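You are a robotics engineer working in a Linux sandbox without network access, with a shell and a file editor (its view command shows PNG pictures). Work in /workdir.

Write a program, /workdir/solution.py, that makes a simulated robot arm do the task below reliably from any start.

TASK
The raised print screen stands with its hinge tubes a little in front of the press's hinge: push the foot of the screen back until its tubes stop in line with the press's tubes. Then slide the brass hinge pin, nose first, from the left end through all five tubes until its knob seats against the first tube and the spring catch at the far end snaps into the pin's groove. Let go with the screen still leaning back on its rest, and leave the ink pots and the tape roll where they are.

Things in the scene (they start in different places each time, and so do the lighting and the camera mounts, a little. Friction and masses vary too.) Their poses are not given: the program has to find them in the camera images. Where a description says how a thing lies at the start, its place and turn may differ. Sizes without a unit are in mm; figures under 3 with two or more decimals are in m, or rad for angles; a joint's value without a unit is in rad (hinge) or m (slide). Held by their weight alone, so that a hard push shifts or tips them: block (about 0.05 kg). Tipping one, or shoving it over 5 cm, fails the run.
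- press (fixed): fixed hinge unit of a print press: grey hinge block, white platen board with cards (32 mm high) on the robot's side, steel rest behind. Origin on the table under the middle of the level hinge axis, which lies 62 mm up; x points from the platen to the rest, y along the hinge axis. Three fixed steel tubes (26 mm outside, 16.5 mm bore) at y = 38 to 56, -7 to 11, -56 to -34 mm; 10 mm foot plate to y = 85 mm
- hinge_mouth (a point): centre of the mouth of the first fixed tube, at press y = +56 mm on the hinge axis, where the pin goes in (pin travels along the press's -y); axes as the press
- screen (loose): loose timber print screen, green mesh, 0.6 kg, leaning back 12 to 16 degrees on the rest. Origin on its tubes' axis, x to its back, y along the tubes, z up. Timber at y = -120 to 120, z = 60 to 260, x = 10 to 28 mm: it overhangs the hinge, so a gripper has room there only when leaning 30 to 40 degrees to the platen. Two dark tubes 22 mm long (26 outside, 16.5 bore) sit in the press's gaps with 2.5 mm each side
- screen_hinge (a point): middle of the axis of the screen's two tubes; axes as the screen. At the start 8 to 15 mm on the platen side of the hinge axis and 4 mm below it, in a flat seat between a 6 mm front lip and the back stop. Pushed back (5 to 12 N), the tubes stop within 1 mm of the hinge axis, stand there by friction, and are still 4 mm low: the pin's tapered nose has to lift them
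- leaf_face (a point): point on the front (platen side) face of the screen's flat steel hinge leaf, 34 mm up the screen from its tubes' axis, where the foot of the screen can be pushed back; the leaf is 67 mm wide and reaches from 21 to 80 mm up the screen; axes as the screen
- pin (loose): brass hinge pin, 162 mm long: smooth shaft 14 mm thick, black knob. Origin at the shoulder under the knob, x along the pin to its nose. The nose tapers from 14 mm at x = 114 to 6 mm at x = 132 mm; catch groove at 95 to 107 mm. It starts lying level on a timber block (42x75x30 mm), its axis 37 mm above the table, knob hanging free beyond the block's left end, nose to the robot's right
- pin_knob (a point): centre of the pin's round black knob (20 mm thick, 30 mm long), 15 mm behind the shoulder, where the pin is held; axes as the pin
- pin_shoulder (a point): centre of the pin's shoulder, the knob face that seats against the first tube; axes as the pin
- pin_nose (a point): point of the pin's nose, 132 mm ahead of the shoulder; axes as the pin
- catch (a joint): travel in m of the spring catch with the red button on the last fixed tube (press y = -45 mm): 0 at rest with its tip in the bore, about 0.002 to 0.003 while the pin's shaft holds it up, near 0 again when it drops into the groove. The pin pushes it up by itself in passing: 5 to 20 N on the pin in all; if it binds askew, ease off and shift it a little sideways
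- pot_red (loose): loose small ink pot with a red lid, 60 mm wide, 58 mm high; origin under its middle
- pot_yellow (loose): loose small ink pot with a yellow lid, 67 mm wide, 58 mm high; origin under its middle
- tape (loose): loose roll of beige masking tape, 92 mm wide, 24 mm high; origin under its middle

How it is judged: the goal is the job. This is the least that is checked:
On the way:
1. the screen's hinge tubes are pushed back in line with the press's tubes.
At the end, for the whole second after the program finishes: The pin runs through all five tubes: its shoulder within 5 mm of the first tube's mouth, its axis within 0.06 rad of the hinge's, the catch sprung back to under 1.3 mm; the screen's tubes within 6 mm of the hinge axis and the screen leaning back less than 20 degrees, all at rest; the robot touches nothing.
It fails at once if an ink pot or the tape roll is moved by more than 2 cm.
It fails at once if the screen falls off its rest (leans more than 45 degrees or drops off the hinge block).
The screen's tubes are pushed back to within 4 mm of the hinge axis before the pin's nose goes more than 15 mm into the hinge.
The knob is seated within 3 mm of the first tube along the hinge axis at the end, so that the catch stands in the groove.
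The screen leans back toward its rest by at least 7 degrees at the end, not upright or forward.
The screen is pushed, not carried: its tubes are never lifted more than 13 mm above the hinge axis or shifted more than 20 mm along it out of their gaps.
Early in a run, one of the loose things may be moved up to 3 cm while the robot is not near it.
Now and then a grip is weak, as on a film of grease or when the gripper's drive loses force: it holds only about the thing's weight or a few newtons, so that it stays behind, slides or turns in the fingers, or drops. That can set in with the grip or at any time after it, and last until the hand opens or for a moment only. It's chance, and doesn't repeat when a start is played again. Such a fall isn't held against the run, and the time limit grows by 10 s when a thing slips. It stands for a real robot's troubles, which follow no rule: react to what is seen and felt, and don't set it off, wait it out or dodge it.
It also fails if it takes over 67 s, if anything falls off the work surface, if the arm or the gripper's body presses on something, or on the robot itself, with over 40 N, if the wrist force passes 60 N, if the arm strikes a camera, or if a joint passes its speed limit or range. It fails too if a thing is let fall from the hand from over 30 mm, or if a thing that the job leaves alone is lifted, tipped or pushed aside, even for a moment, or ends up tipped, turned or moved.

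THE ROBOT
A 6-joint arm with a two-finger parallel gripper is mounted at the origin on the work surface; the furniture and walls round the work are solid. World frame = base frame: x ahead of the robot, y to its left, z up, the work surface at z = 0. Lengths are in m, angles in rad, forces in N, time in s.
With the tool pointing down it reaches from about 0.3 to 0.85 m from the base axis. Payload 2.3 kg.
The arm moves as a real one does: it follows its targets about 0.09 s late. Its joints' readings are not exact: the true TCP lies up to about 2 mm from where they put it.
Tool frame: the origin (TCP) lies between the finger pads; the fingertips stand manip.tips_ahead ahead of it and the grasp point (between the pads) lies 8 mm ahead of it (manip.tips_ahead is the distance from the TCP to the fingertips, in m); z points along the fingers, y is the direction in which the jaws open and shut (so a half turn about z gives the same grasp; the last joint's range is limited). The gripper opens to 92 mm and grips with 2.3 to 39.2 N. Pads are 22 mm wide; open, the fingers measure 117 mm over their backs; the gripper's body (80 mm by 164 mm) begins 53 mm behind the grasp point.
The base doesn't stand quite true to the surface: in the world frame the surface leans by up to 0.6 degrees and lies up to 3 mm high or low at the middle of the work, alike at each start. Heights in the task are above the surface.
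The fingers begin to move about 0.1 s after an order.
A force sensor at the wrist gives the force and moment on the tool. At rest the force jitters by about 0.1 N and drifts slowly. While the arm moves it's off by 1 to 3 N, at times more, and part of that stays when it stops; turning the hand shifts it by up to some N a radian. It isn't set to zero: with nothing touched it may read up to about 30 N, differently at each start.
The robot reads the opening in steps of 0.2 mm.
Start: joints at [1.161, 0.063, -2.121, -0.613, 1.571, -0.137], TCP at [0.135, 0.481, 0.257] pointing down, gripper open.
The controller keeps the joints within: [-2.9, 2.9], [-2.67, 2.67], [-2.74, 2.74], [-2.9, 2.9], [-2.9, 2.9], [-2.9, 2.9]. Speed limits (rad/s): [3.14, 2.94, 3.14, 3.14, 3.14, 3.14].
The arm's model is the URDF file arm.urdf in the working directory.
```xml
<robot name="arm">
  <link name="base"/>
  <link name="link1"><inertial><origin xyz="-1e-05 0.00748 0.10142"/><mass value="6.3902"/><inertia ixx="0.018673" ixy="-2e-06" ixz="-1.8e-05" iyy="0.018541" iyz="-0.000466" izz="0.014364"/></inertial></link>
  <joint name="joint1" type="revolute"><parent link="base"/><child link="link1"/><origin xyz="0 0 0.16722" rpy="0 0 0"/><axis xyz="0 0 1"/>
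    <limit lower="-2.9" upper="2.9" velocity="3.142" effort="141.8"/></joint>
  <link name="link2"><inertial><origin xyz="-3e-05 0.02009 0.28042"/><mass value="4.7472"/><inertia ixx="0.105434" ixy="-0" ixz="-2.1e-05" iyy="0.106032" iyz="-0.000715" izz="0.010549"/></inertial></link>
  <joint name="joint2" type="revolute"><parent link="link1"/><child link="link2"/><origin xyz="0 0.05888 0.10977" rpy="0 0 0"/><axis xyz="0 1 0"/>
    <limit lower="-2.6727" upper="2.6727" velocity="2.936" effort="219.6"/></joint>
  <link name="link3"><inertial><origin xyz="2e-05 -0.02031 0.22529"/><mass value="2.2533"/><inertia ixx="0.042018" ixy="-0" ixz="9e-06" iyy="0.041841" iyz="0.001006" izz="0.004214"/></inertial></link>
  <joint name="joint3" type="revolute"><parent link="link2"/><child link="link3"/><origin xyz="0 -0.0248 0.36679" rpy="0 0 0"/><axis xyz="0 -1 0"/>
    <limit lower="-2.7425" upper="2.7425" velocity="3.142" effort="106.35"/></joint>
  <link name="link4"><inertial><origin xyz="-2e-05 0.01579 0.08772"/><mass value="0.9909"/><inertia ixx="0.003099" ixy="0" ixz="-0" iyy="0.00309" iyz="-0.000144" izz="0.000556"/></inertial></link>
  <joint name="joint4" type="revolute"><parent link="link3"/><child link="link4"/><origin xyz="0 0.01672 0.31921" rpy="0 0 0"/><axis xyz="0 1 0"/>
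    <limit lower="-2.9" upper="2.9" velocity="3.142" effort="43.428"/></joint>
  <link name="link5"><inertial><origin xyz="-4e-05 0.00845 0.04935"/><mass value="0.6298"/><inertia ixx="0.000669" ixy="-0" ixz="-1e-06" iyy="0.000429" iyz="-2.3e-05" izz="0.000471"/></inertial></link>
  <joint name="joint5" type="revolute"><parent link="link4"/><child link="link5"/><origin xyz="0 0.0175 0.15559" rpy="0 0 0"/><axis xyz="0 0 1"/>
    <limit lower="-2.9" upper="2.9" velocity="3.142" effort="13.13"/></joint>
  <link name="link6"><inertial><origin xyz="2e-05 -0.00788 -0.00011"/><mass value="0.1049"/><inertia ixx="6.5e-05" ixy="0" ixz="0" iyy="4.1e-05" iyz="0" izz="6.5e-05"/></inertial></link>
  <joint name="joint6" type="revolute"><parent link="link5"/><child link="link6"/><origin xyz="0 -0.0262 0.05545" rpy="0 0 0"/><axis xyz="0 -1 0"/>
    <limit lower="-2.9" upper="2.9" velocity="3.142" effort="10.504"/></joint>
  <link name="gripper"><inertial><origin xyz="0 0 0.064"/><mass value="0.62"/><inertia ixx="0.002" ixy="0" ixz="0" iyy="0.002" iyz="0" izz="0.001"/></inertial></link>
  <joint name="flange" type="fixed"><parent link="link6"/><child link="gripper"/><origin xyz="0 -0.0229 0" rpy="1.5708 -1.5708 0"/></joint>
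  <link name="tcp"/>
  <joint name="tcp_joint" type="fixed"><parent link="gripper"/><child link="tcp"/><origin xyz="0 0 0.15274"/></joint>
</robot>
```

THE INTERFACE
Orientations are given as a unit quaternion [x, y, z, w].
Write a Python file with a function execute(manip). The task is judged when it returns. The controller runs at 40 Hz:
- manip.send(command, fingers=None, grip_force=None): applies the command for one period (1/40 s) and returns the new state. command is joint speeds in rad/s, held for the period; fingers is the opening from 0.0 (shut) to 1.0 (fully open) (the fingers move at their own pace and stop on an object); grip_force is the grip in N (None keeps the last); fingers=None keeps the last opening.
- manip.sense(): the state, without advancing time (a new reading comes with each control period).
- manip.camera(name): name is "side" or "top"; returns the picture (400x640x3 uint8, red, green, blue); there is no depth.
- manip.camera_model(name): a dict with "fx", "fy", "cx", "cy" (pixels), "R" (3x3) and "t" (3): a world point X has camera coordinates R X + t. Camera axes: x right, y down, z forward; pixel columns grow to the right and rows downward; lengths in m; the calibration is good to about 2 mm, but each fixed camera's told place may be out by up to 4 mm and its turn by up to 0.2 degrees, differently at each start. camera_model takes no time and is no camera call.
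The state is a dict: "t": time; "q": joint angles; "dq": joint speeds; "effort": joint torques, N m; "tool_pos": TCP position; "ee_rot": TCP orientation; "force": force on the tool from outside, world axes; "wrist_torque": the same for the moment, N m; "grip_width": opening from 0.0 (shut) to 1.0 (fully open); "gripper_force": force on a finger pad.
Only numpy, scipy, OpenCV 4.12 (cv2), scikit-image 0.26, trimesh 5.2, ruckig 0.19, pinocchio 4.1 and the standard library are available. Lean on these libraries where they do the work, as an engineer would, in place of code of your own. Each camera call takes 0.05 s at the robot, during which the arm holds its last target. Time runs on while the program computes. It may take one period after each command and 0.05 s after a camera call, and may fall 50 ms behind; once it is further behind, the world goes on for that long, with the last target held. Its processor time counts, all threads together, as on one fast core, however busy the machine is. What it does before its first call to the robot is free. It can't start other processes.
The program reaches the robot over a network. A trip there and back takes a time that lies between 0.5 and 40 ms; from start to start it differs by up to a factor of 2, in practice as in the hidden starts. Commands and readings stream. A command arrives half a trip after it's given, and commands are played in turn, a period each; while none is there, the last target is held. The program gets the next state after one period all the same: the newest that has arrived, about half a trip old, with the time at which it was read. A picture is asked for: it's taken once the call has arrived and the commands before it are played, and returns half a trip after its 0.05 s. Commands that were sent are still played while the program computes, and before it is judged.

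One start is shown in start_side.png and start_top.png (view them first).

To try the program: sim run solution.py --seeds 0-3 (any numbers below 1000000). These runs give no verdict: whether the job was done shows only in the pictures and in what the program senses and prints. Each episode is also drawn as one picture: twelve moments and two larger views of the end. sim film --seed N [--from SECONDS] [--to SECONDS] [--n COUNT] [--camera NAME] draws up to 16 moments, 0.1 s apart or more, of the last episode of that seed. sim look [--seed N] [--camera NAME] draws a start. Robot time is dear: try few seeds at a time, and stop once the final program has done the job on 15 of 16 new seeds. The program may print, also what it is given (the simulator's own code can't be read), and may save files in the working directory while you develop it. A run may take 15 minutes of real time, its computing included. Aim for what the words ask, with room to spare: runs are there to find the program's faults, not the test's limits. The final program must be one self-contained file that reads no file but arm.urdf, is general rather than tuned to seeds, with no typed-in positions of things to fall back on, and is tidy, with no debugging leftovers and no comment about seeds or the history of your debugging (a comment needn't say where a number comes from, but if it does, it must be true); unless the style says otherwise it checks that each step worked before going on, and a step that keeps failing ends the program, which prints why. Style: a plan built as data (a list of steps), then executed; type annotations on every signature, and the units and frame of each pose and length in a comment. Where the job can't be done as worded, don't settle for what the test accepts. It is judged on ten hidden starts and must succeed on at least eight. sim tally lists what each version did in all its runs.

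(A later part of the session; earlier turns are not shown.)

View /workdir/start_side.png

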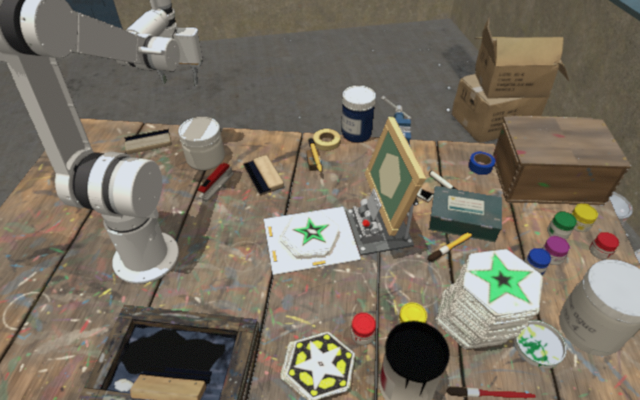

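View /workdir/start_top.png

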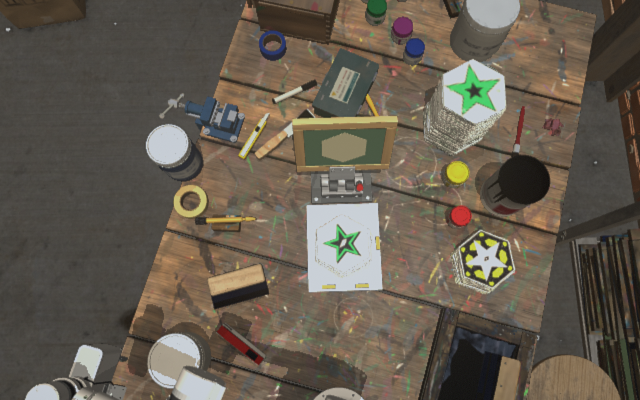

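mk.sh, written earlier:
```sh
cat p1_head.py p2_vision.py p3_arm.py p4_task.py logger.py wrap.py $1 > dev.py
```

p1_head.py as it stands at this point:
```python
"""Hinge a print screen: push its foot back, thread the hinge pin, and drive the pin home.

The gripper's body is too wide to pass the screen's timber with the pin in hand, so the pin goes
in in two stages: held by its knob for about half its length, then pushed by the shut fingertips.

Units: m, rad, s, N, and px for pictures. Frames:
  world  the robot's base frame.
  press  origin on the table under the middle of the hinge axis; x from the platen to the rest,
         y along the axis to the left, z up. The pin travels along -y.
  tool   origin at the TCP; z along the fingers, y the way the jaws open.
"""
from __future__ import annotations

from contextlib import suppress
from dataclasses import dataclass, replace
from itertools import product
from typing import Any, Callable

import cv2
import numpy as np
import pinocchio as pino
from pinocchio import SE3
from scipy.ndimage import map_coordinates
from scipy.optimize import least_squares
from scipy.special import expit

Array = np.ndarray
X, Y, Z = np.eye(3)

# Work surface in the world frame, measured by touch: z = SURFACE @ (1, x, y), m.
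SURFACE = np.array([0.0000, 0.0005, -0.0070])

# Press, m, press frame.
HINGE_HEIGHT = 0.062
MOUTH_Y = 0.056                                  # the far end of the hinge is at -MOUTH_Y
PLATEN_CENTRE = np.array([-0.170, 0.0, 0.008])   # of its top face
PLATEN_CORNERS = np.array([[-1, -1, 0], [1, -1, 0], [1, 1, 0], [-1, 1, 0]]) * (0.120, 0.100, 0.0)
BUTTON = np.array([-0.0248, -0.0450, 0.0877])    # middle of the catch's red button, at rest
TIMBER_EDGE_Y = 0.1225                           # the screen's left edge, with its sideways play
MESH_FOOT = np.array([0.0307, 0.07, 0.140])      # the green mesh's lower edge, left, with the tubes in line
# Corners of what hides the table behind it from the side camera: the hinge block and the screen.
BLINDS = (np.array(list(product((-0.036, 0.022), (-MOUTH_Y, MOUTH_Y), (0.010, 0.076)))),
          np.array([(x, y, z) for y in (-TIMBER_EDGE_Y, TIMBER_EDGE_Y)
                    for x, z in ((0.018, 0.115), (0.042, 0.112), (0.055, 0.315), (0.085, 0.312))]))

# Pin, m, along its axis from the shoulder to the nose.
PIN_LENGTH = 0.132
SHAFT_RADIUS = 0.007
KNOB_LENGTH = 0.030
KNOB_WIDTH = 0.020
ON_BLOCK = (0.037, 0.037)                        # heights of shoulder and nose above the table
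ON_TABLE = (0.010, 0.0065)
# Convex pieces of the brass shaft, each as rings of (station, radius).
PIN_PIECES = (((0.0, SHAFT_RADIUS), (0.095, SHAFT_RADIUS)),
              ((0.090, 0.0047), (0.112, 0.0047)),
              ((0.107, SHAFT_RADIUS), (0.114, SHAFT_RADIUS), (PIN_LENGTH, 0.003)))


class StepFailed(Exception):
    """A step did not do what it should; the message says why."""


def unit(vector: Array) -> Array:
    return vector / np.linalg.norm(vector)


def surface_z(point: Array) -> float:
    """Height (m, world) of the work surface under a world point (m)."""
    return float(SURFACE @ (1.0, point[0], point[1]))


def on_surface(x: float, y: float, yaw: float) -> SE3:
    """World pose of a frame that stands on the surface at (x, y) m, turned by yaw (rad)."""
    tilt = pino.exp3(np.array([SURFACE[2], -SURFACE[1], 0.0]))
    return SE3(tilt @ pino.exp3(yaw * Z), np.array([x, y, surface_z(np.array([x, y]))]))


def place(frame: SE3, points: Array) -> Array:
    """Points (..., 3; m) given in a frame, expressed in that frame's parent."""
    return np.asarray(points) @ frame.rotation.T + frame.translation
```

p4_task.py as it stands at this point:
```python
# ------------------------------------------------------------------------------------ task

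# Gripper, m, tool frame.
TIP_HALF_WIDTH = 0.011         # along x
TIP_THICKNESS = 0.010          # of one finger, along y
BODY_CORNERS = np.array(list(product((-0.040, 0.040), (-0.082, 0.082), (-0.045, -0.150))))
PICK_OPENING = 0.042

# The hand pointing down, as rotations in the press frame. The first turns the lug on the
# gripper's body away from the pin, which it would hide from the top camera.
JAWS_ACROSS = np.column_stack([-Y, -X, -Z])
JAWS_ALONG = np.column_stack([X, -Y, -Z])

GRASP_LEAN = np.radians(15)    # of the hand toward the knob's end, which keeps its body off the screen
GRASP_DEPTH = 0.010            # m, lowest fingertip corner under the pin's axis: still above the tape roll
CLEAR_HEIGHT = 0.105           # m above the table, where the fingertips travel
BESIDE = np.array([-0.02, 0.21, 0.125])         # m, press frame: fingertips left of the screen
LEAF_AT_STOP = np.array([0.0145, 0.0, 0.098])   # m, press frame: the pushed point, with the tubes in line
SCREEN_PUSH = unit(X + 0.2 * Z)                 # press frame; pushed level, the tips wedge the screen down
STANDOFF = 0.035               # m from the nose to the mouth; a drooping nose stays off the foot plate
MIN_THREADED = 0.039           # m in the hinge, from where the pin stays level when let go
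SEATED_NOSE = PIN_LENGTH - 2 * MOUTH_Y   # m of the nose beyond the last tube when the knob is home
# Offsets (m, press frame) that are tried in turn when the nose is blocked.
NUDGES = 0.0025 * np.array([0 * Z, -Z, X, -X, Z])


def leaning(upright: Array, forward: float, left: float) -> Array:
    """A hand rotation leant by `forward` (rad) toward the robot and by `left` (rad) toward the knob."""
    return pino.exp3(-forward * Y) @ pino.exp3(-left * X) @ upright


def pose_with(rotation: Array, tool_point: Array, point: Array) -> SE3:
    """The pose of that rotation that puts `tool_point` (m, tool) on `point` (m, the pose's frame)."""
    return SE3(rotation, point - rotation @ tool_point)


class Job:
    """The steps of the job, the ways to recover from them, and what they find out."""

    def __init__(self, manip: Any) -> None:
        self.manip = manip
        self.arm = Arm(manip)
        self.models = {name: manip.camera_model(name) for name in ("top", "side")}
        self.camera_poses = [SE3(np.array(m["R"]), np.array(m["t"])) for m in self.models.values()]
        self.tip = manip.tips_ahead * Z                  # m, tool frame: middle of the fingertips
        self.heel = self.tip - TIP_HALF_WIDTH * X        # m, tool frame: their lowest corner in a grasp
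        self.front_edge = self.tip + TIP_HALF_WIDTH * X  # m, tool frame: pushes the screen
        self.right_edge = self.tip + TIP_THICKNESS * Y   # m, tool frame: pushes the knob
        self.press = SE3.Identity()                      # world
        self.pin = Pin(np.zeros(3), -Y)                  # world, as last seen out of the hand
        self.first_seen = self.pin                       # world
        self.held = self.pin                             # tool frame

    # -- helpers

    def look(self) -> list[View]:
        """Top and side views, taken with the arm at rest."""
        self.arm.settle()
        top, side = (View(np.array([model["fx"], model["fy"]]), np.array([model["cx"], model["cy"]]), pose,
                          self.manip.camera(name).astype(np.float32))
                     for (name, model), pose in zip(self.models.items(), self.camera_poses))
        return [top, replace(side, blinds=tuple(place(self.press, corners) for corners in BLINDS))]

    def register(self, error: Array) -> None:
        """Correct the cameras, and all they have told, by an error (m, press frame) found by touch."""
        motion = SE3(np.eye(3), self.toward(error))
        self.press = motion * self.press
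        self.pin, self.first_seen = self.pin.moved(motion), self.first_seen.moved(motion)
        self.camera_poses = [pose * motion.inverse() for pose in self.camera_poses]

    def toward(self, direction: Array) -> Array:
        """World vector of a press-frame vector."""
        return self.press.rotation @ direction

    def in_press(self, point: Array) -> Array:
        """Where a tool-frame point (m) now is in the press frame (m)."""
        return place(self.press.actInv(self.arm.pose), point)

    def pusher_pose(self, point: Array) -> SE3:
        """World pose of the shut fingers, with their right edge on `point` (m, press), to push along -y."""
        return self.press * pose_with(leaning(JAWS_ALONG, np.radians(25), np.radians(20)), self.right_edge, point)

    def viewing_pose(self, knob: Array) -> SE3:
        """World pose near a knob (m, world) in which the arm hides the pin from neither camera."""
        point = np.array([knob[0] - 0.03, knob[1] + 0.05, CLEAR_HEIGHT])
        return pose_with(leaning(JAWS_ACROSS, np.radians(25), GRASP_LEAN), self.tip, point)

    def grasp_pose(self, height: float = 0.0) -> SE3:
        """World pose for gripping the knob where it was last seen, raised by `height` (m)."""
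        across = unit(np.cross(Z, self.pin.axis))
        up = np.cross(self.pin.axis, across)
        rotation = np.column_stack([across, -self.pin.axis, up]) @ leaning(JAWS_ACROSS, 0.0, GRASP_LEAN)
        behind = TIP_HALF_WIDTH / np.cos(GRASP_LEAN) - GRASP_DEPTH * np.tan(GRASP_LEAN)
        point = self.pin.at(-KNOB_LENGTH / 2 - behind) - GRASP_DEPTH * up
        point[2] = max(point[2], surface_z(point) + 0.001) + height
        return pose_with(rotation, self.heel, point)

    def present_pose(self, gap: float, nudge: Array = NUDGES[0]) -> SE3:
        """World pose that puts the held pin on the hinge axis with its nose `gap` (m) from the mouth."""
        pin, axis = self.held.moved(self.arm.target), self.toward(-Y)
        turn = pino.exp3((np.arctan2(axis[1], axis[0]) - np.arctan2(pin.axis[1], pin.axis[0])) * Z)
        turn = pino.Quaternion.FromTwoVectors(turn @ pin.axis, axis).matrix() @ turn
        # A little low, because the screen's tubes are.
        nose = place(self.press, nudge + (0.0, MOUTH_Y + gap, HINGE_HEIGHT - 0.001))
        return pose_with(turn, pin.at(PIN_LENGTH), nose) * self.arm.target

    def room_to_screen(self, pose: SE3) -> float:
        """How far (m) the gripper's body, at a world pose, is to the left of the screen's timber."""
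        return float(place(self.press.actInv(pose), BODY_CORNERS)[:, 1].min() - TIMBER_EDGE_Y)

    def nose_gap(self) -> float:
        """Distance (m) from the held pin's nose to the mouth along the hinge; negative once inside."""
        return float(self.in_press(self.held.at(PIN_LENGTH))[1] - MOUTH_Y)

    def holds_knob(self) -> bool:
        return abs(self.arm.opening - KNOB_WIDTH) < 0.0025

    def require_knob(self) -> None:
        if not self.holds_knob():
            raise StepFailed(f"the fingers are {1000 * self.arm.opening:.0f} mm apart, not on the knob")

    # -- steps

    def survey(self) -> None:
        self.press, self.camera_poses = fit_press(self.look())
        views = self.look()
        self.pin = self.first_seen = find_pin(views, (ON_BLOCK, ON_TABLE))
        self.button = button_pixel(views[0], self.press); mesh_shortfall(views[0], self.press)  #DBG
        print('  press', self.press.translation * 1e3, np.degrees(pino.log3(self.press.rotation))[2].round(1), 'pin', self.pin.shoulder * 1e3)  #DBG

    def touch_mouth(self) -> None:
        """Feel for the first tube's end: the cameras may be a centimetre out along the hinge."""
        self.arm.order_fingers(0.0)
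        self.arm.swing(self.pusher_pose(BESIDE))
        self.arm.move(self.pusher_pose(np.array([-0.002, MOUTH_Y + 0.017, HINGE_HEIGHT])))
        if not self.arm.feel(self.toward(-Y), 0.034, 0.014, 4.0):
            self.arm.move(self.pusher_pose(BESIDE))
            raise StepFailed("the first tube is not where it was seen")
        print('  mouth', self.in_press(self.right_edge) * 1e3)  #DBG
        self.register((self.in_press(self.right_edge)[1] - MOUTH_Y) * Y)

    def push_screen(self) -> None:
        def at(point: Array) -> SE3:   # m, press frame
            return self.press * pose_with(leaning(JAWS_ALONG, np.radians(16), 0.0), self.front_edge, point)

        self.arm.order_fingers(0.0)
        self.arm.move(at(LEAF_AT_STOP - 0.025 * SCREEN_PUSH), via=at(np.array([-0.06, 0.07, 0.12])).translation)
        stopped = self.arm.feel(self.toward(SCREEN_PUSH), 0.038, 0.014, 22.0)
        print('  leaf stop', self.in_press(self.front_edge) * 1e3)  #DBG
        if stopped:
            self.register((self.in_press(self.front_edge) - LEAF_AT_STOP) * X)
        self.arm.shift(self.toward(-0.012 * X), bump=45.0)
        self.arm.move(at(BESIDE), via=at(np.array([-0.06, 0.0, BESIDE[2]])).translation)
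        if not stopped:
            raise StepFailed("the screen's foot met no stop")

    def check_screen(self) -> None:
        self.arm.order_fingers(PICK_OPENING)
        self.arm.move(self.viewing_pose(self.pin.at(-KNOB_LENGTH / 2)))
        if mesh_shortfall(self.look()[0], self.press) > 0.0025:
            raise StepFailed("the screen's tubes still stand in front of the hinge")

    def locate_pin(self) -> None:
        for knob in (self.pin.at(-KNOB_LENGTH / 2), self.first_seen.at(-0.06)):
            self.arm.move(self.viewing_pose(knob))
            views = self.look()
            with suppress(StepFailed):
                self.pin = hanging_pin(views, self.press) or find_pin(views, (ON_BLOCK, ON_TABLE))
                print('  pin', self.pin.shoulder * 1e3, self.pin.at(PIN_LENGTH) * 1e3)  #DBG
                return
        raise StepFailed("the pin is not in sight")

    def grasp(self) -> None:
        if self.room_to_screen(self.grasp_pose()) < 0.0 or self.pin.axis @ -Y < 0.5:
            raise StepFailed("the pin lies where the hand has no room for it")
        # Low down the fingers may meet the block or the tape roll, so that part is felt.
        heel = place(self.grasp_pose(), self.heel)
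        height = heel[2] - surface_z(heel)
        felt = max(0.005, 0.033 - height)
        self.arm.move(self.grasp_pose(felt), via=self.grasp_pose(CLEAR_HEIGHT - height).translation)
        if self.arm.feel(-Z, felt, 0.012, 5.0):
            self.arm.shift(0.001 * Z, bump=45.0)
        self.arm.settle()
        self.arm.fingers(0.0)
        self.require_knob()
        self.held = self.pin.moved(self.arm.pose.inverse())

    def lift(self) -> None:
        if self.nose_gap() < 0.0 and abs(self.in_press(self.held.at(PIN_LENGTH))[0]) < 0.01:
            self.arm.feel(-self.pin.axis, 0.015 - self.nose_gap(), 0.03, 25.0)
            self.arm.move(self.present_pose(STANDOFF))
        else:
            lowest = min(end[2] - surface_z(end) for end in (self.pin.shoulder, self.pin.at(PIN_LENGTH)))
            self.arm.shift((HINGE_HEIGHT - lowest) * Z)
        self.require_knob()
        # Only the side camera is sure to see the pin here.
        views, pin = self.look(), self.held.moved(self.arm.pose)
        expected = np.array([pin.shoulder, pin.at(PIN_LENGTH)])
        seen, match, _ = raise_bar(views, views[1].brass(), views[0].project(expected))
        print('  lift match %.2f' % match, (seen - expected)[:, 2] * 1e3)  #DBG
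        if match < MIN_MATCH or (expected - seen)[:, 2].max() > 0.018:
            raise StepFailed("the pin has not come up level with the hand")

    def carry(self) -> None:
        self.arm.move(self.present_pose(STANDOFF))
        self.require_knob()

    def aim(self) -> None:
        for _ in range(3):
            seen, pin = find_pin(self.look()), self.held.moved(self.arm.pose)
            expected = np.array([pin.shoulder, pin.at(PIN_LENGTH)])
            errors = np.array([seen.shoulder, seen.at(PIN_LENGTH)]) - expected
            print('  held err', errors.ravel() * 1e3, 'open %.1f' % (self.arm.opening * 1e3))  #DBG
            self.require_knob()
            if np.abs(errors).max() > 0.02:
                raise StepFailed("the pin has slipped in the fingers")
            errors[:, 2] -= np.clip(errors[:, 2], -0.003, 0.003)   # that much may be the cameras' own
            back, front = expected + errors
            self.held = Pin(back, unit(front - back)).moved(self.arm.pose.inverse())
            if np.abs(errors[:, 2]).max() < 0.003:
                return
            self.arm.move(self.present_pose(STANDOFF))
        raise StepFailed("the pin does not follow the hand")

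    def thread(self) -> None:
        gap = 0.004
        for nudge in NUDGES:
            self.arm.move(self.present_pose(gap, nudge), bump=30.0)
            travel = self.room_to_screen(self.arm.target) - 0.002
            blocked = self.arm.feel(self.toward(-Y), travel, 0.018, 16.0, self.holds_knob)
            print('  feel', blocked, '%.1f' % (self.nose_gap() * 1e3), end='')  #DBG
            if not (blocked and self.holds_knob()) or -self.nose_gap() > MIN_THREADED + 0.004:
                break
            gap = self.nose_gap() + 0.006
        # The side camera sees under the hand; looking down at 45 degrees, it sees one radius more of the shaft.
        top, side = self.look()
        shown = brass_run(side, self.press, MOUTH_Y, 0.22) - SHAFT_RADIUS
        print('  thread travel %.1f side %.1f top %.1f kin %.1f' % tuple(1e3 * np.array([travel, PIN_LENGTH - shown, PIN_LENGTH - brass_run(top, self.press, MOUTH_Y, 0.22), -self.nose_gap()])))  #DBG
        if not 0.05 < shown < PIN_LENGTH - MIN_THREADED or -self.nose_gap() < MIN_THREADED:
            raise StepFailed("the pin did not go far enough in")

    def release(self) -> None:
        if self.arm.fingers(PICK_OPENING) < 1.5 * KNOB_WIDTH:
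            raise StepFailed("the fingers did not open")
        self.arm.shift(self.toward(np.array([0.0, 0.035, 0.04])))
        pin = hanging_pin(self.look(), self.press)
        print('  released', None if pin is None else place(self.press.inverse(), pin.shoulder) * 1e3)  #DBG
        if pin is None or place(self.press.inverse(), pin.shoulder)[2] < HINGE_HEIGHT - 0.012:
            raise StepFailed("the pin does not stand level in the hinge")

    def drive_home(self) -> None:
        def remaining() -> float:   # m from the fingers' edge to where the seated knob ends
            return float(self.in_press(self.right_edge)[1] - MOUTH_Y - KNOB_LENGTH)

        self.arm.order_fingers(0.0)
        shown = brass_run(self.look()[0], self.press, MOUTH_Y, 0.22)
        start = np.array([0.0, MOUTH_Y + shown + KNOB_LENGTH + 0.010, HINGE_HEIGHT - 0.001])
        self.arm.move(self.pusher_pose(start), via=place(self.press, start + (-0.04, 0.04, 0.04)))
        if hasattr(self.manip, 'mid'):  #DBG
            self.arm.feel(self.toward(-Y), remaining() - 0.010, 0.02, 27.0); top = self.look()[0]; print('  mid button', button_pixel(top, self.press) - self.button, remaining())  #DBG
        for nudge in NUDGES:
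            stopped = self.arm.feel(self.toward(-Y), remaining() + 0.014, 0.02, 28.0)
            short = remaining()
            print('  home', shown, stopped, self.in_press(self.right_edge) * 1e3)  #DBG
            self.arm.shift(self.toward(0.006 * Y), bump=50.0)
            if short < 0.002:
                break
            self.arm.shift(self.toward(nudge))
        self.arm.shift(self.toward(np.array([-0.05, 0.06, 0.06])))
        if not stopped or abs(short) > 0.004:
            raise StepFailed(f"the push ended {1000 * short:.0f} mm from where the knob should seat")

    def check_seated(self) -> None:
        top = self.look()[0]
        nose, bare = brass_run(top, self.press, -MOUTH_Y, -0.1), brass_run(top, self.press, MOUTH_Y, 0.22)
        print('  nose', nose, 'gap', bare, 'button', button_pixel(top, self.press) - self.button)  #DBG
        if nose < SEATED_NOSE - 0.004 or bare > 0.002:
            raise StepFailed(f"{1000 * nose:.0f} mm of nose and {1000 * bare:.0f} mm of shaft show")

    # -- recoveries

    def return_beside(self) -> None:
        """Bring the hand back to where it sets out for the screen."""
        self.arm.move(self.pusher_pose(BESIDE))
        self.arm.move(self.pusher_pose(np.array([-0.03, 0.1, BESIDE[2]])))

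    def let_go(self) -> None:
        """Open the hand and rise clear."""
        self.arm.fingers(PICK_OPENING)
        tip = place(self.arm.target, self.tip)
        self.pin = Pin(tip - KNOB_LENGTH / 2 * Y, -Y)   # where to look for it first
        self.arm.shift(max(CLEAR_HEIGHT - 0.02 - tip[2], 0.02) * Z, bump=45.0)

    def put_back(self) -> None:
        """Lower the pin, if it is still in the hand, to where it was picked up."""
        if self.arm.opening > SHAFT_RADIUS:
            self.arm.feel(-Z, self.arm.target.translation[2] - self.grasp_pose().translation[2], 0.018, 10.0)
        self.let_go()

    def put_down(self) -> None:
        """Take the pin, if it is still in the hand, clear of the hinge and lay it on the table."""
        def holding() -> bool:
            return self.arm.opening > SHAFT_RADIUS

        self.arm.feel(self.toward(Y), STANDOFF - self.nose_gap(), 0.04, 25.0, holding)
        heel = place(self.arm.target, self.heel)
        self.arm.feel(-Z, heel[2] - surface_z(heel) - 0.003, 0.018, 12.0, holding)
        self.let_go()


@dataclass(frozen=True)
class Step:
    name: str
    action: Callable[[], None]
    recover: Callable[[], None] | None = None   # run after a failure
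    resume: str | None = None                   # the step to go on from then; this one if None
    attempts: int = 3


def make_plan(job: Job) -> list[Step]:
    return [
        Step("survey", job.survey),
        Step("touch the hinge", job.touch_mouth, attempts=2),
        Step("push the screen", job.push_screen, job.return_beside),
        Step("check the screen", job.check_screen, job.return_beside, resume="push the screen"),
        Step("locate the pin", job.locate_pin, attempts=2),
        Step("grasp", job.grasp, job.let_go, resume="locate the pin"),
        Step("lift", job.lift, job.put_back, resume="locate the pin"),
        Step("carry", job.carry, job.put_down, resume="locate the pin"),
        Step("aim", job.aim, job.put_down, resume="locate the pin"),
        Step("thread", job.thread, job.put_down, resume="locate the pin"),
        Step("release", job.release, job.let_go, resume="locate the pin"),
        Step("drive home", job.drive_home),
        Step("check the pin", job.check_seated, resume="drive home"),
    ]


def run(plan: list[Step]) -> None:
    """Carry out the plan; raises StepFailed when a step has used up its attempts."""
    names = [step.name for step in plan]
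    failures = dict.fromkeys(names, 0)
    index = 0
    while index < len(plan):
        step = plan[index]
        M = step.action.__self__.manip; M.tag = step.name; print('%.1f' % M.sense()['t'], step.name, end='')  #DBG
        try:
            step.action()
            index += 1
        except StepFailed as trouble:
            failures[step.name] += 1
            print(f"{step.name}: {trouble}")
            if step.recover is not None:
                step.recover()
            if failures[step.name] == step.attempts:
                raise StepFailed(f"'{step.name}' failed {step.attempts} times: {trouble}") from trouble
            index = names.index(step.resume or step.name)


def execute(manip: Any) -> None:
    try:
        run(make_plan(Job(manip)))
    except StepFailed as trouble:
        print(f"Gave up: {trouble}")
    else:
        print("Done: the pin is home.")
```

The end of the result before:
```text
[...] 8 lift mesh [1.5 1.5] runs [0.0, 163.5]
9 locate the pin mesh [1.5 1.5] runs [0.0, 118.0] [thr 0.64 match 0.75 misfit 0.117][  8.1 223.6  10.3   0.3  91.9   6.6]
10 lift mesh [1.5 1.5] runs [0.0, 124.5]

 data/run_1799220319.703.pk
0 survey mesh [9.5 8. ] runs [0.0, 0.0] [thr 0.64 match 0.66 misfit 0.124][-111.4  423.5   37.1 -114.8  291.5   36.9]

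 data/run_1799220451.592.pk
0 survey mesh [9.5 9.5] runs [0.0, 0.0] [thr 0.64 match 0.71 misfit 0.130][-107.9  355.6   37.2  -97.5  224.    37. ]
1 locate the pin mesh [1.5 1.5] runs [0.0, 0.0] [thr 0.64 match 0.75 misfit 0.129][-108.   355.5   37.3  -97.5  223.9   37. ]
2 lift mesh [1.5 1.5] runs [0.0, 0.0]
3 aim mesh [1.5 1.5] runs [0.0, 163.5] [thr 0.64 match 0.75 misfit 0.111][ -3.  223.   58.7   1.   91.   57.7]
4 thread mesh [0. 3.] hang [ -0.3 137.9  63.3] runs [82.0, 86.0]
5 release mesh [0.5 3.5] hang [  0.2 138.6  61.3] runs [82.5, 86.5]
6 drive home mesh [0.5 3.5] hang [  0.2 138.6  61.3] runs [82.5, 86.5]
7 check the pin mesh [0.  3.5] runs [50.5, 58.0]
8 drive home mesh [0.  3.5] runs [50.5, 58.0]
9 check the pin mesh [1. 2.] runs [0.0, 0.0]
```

```bash
cd /workdir; sed -i 's/MESH_FOOT = np.array(\[0.0307/MESH_FOOT = np.array([0.0300/' p1_head.py; sed -i 's/self.press) > 0.0025:/self.press) > 0.0022:/; s/BESIDE = np.array(\[-0.02, 0.21, 0.125\]) /BESIDE = np.array([-0.02, 0.20, 0.125]) /' p4_task.py; echo "Log.mid=1" > x.py; sh mk.sh x.py; sim run dev.py --seeds 106,111,123,103
```

```text
seed 106: ran (38.4 s, 0.21 s of it while the program computed)
  peaks (forces smoothed over 0.04 s; joint_speed as a share of its limit): {'wrist_N': 40.9, 'joint_speed': 0.68}
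  printed:
    0.0 survey [thr 0.64 match 0.74 misfit 0.131] mesh [9.  8.5]  press [ 577.16 -126.52    1.17] 10.8 pin [518.73 262.74  35.52]
    0.8 touch the hinge  mouth [-1.65 56.68 62.38]
    5.3 push the screen  leaf stop [19.51  0.02 98.63]
    11.3 check the screen mesh [0.5 0.5]14.0 locate the pin [thr 0.64 match 0.76 misfit 0.125]  pin [524.21 263.8   35.45] [512.65 132.31  36.38]
    14.6 grasp17.1 lift  lift match 0.73 [ 1.73 -4.23]
    18.1 carry19.2 aim [thr 0.64 match 0.71 misfit 0.127]  held err [ 2.6  -1.14  1.43 -1.49 -1.84  2.59] open 19.3
    19.8 thread  feel False -51.3  thread travel 57.5 side 54.0 top 52.5 kin 52.2
    24.9 release  released [  0.05 135.49  61.78]
    26.5 drive home  mid button [0.16 0.36] 0.011823211996792753
      home 0.0795 True [ 0.26 85.61 60.1 ]
    36.7 check the pin  nose 0.02 gap 0.0 button [-0.   -0.01]
    Done: the pin is home.
    log data/run_1799221022.803.pk
seed 111: ran (55.28 s, 0.24 s of it while the program computed)
  peaks (forces smoothed over 0.04 s; joint_speed as a share of its limit): {'wrist_N': 32.92, 'joint_speed': 0.69}
  printed:
    0.0 survey [thr 0.64 match 0.66 misfit 0.111] mesh [8.  8.5]  press [547.52  14.76   0.17] -9.6 pin [509.68 322.13  35.16]
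    0.8 touch the hinge  mouth [-1.8  58.17 62.45]
    5.2 push the screen  leaf stop [14.25 -0.01 98.13]
    10.8 check the screen mesh [0.5 1. ]13.1 locate the pin [thr 0.64 match 0.70 misfit 0.108]  pin [510.66 323.87  35.08] [498.92 192.4   36.  ]
    14.1 grasp16.7 lift  lift match 0.69 [ 4.79 -1.17]
    17.7 carry18.7 aim [thr 0.64 match 0.72 misfit 0.108]  held err [ 1.53 -0.86  3.11 -1.41 -0.33  1.11] open 19.3
    19.0 thread  feel False -52.0  thread travel 57.3 side 50.5 top 52.0 kin 53.4
    23.5 release  released [  9.14 141.27  17.79]
    release: the pin does not stand level in the hinge
    26.5 locate the pin  pin [571.23 150.44  56.  ] [547.48  20.95  65.6 ]
    28.3 grasp30.7 lift  lift match 0.73 [  8.47 -15.43]
    34.8 carry35.0 aim [thr 0.64 match 0.75 misfit 0.108]  held err [ 1.44 -0.97  7.38 -0.38 -0.19 -4.32] open 19.3
     [thr 0.64 match 0.75 misfit 0.104]  held err [ 0.26  0.62  1.83  0.12  0.72 -3.43] open 19.3
    36.5 thread  feel False -55.1  thread travel 60.2 side 53.5 top 55.5 kin 56.4
    41.2 release  released [  0.05 132.03  61.75]
    43.4 drive home  mid button [-0.16  0.59] 0.010841386911775157
      home 0.076 True [-3.5  85.62 61.58]
    53.6 check the pin  nose 0.019 gap 0.0 button [-0.11  0.09]
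    Done: the pin is home.
    log data/run_1799221060.955.pk
seed 123: ran (40.28 s, 0.16 s of it while the program computed)
  peaks (forces smoothed over 0.04 s; joint_speed as a share of its limit): {'wrist_N': 42.98, 'joint_speed': 0.68}
  printed:
    0.0 survey [thr 0.64 match 0.69 misfit 0.124] mesh [8.5 7.5]  press [ 606.8  -111.6     1.08] -7.3 pin [550.35 322.93  35.12]
    0.7 touch the hinge  mouth [-1.72 54.1  62.44]
    5.5 push the screen  leaf stop [13.25  0.14 97.49]
    11.1 check the screen mesh [ 0.5 -0.5]13.8 locate the pin [thr 0.64 match 0.68 misfit 0.110]  pin [549.06 320.97  35.13] [528.65 190.56  35.85]
    14.8 grasp17.3 lift  lift match 0.69 [ 4.62 -4.17]
    18.3 carry19.6 aim [thr 0.64 match 0.73 misfit 0.132]  held err [ 1.95 -1.14  1.44 -1.43 -0.66  1.09] open 19.3
    20.4 thread  feel False -50.8  thread travel 57.4 side 51.0 top 52.0 kin 51.8
    25.5 release  released [  0.05 135.5   61.84]
    27.6 drive home  mid button [0.01 0.29] 0.014076639100569367
      home 0.0795 True [-0.72 85.43 60.25]
    38.6 check the pin  nose 0.019 gap 0.0 button [ 0.23 -0.14]
    Done: the pin is home.
    log data/run_1799221031.186.pk
seed 103: ran (41.13 s, 0.16 s of it while the program computed)
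  peaks (forces smoothed over 0.04 s; joint_speed as a share of its limit): {'wrist_N': 43.52, 'joint_speed': 0.69}
  printed:
    0.0 survey [thr 0.64 match 0.71 misfit 0.128] mesh [9. 9.]  press [610.36 -54.9    0.69] -9.7 pin [563.67 313.95  35.32]
    0.7 touch the hinge  mouth [-1.76 49.1  62.46]
    5.8 push the screen  leaf stop [20.2   0.17 98.37]
    11.8 check the screen mesh [0.5 0.5]14.4 locate the pin [thr 0.64 match 0.74 misfit 0.130]  pin [568.07 306.2   35.41] [556.32 174.73  36.1 ]
    15.4 grasp17.9 lift  lift match 0.75 [ 7.44 -4.29]
    18.8 carry20.0 aim [thr 0.64 match 0.74 misfit 0.108]  held err [ 1.56 -0.18  3.19 -1.27  0.35  0.17] open 19.3
    20.3 thread  feel False -50.5  thread travel 56.8 side 48.5 top 50.5 kin 51.7
    25.3 release  released [  0.77 135.75  59.18]
    27.5 drive home  mid button [-0.05  0.49] 0.015060742274986404
      home 0.0795 True [-6.72 85.29 62.72]
    39.5 check the pin  nose 0.0195 gap 0.0 button [-0.02 -0.01]
    Done: the pin is home.
    log data/run_1799221031.432.pk
seed 103 drawn, picture: /workdir/pics/film_29_103.png
seed 106 drawn, picture: /workdir/pics/film_29_106.png
seed 111 drawn, picture: /workdir/pics/film_29_111.png
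seed 123 drawn, picture: /workdir/pics/film_29_123.png
4 run
```

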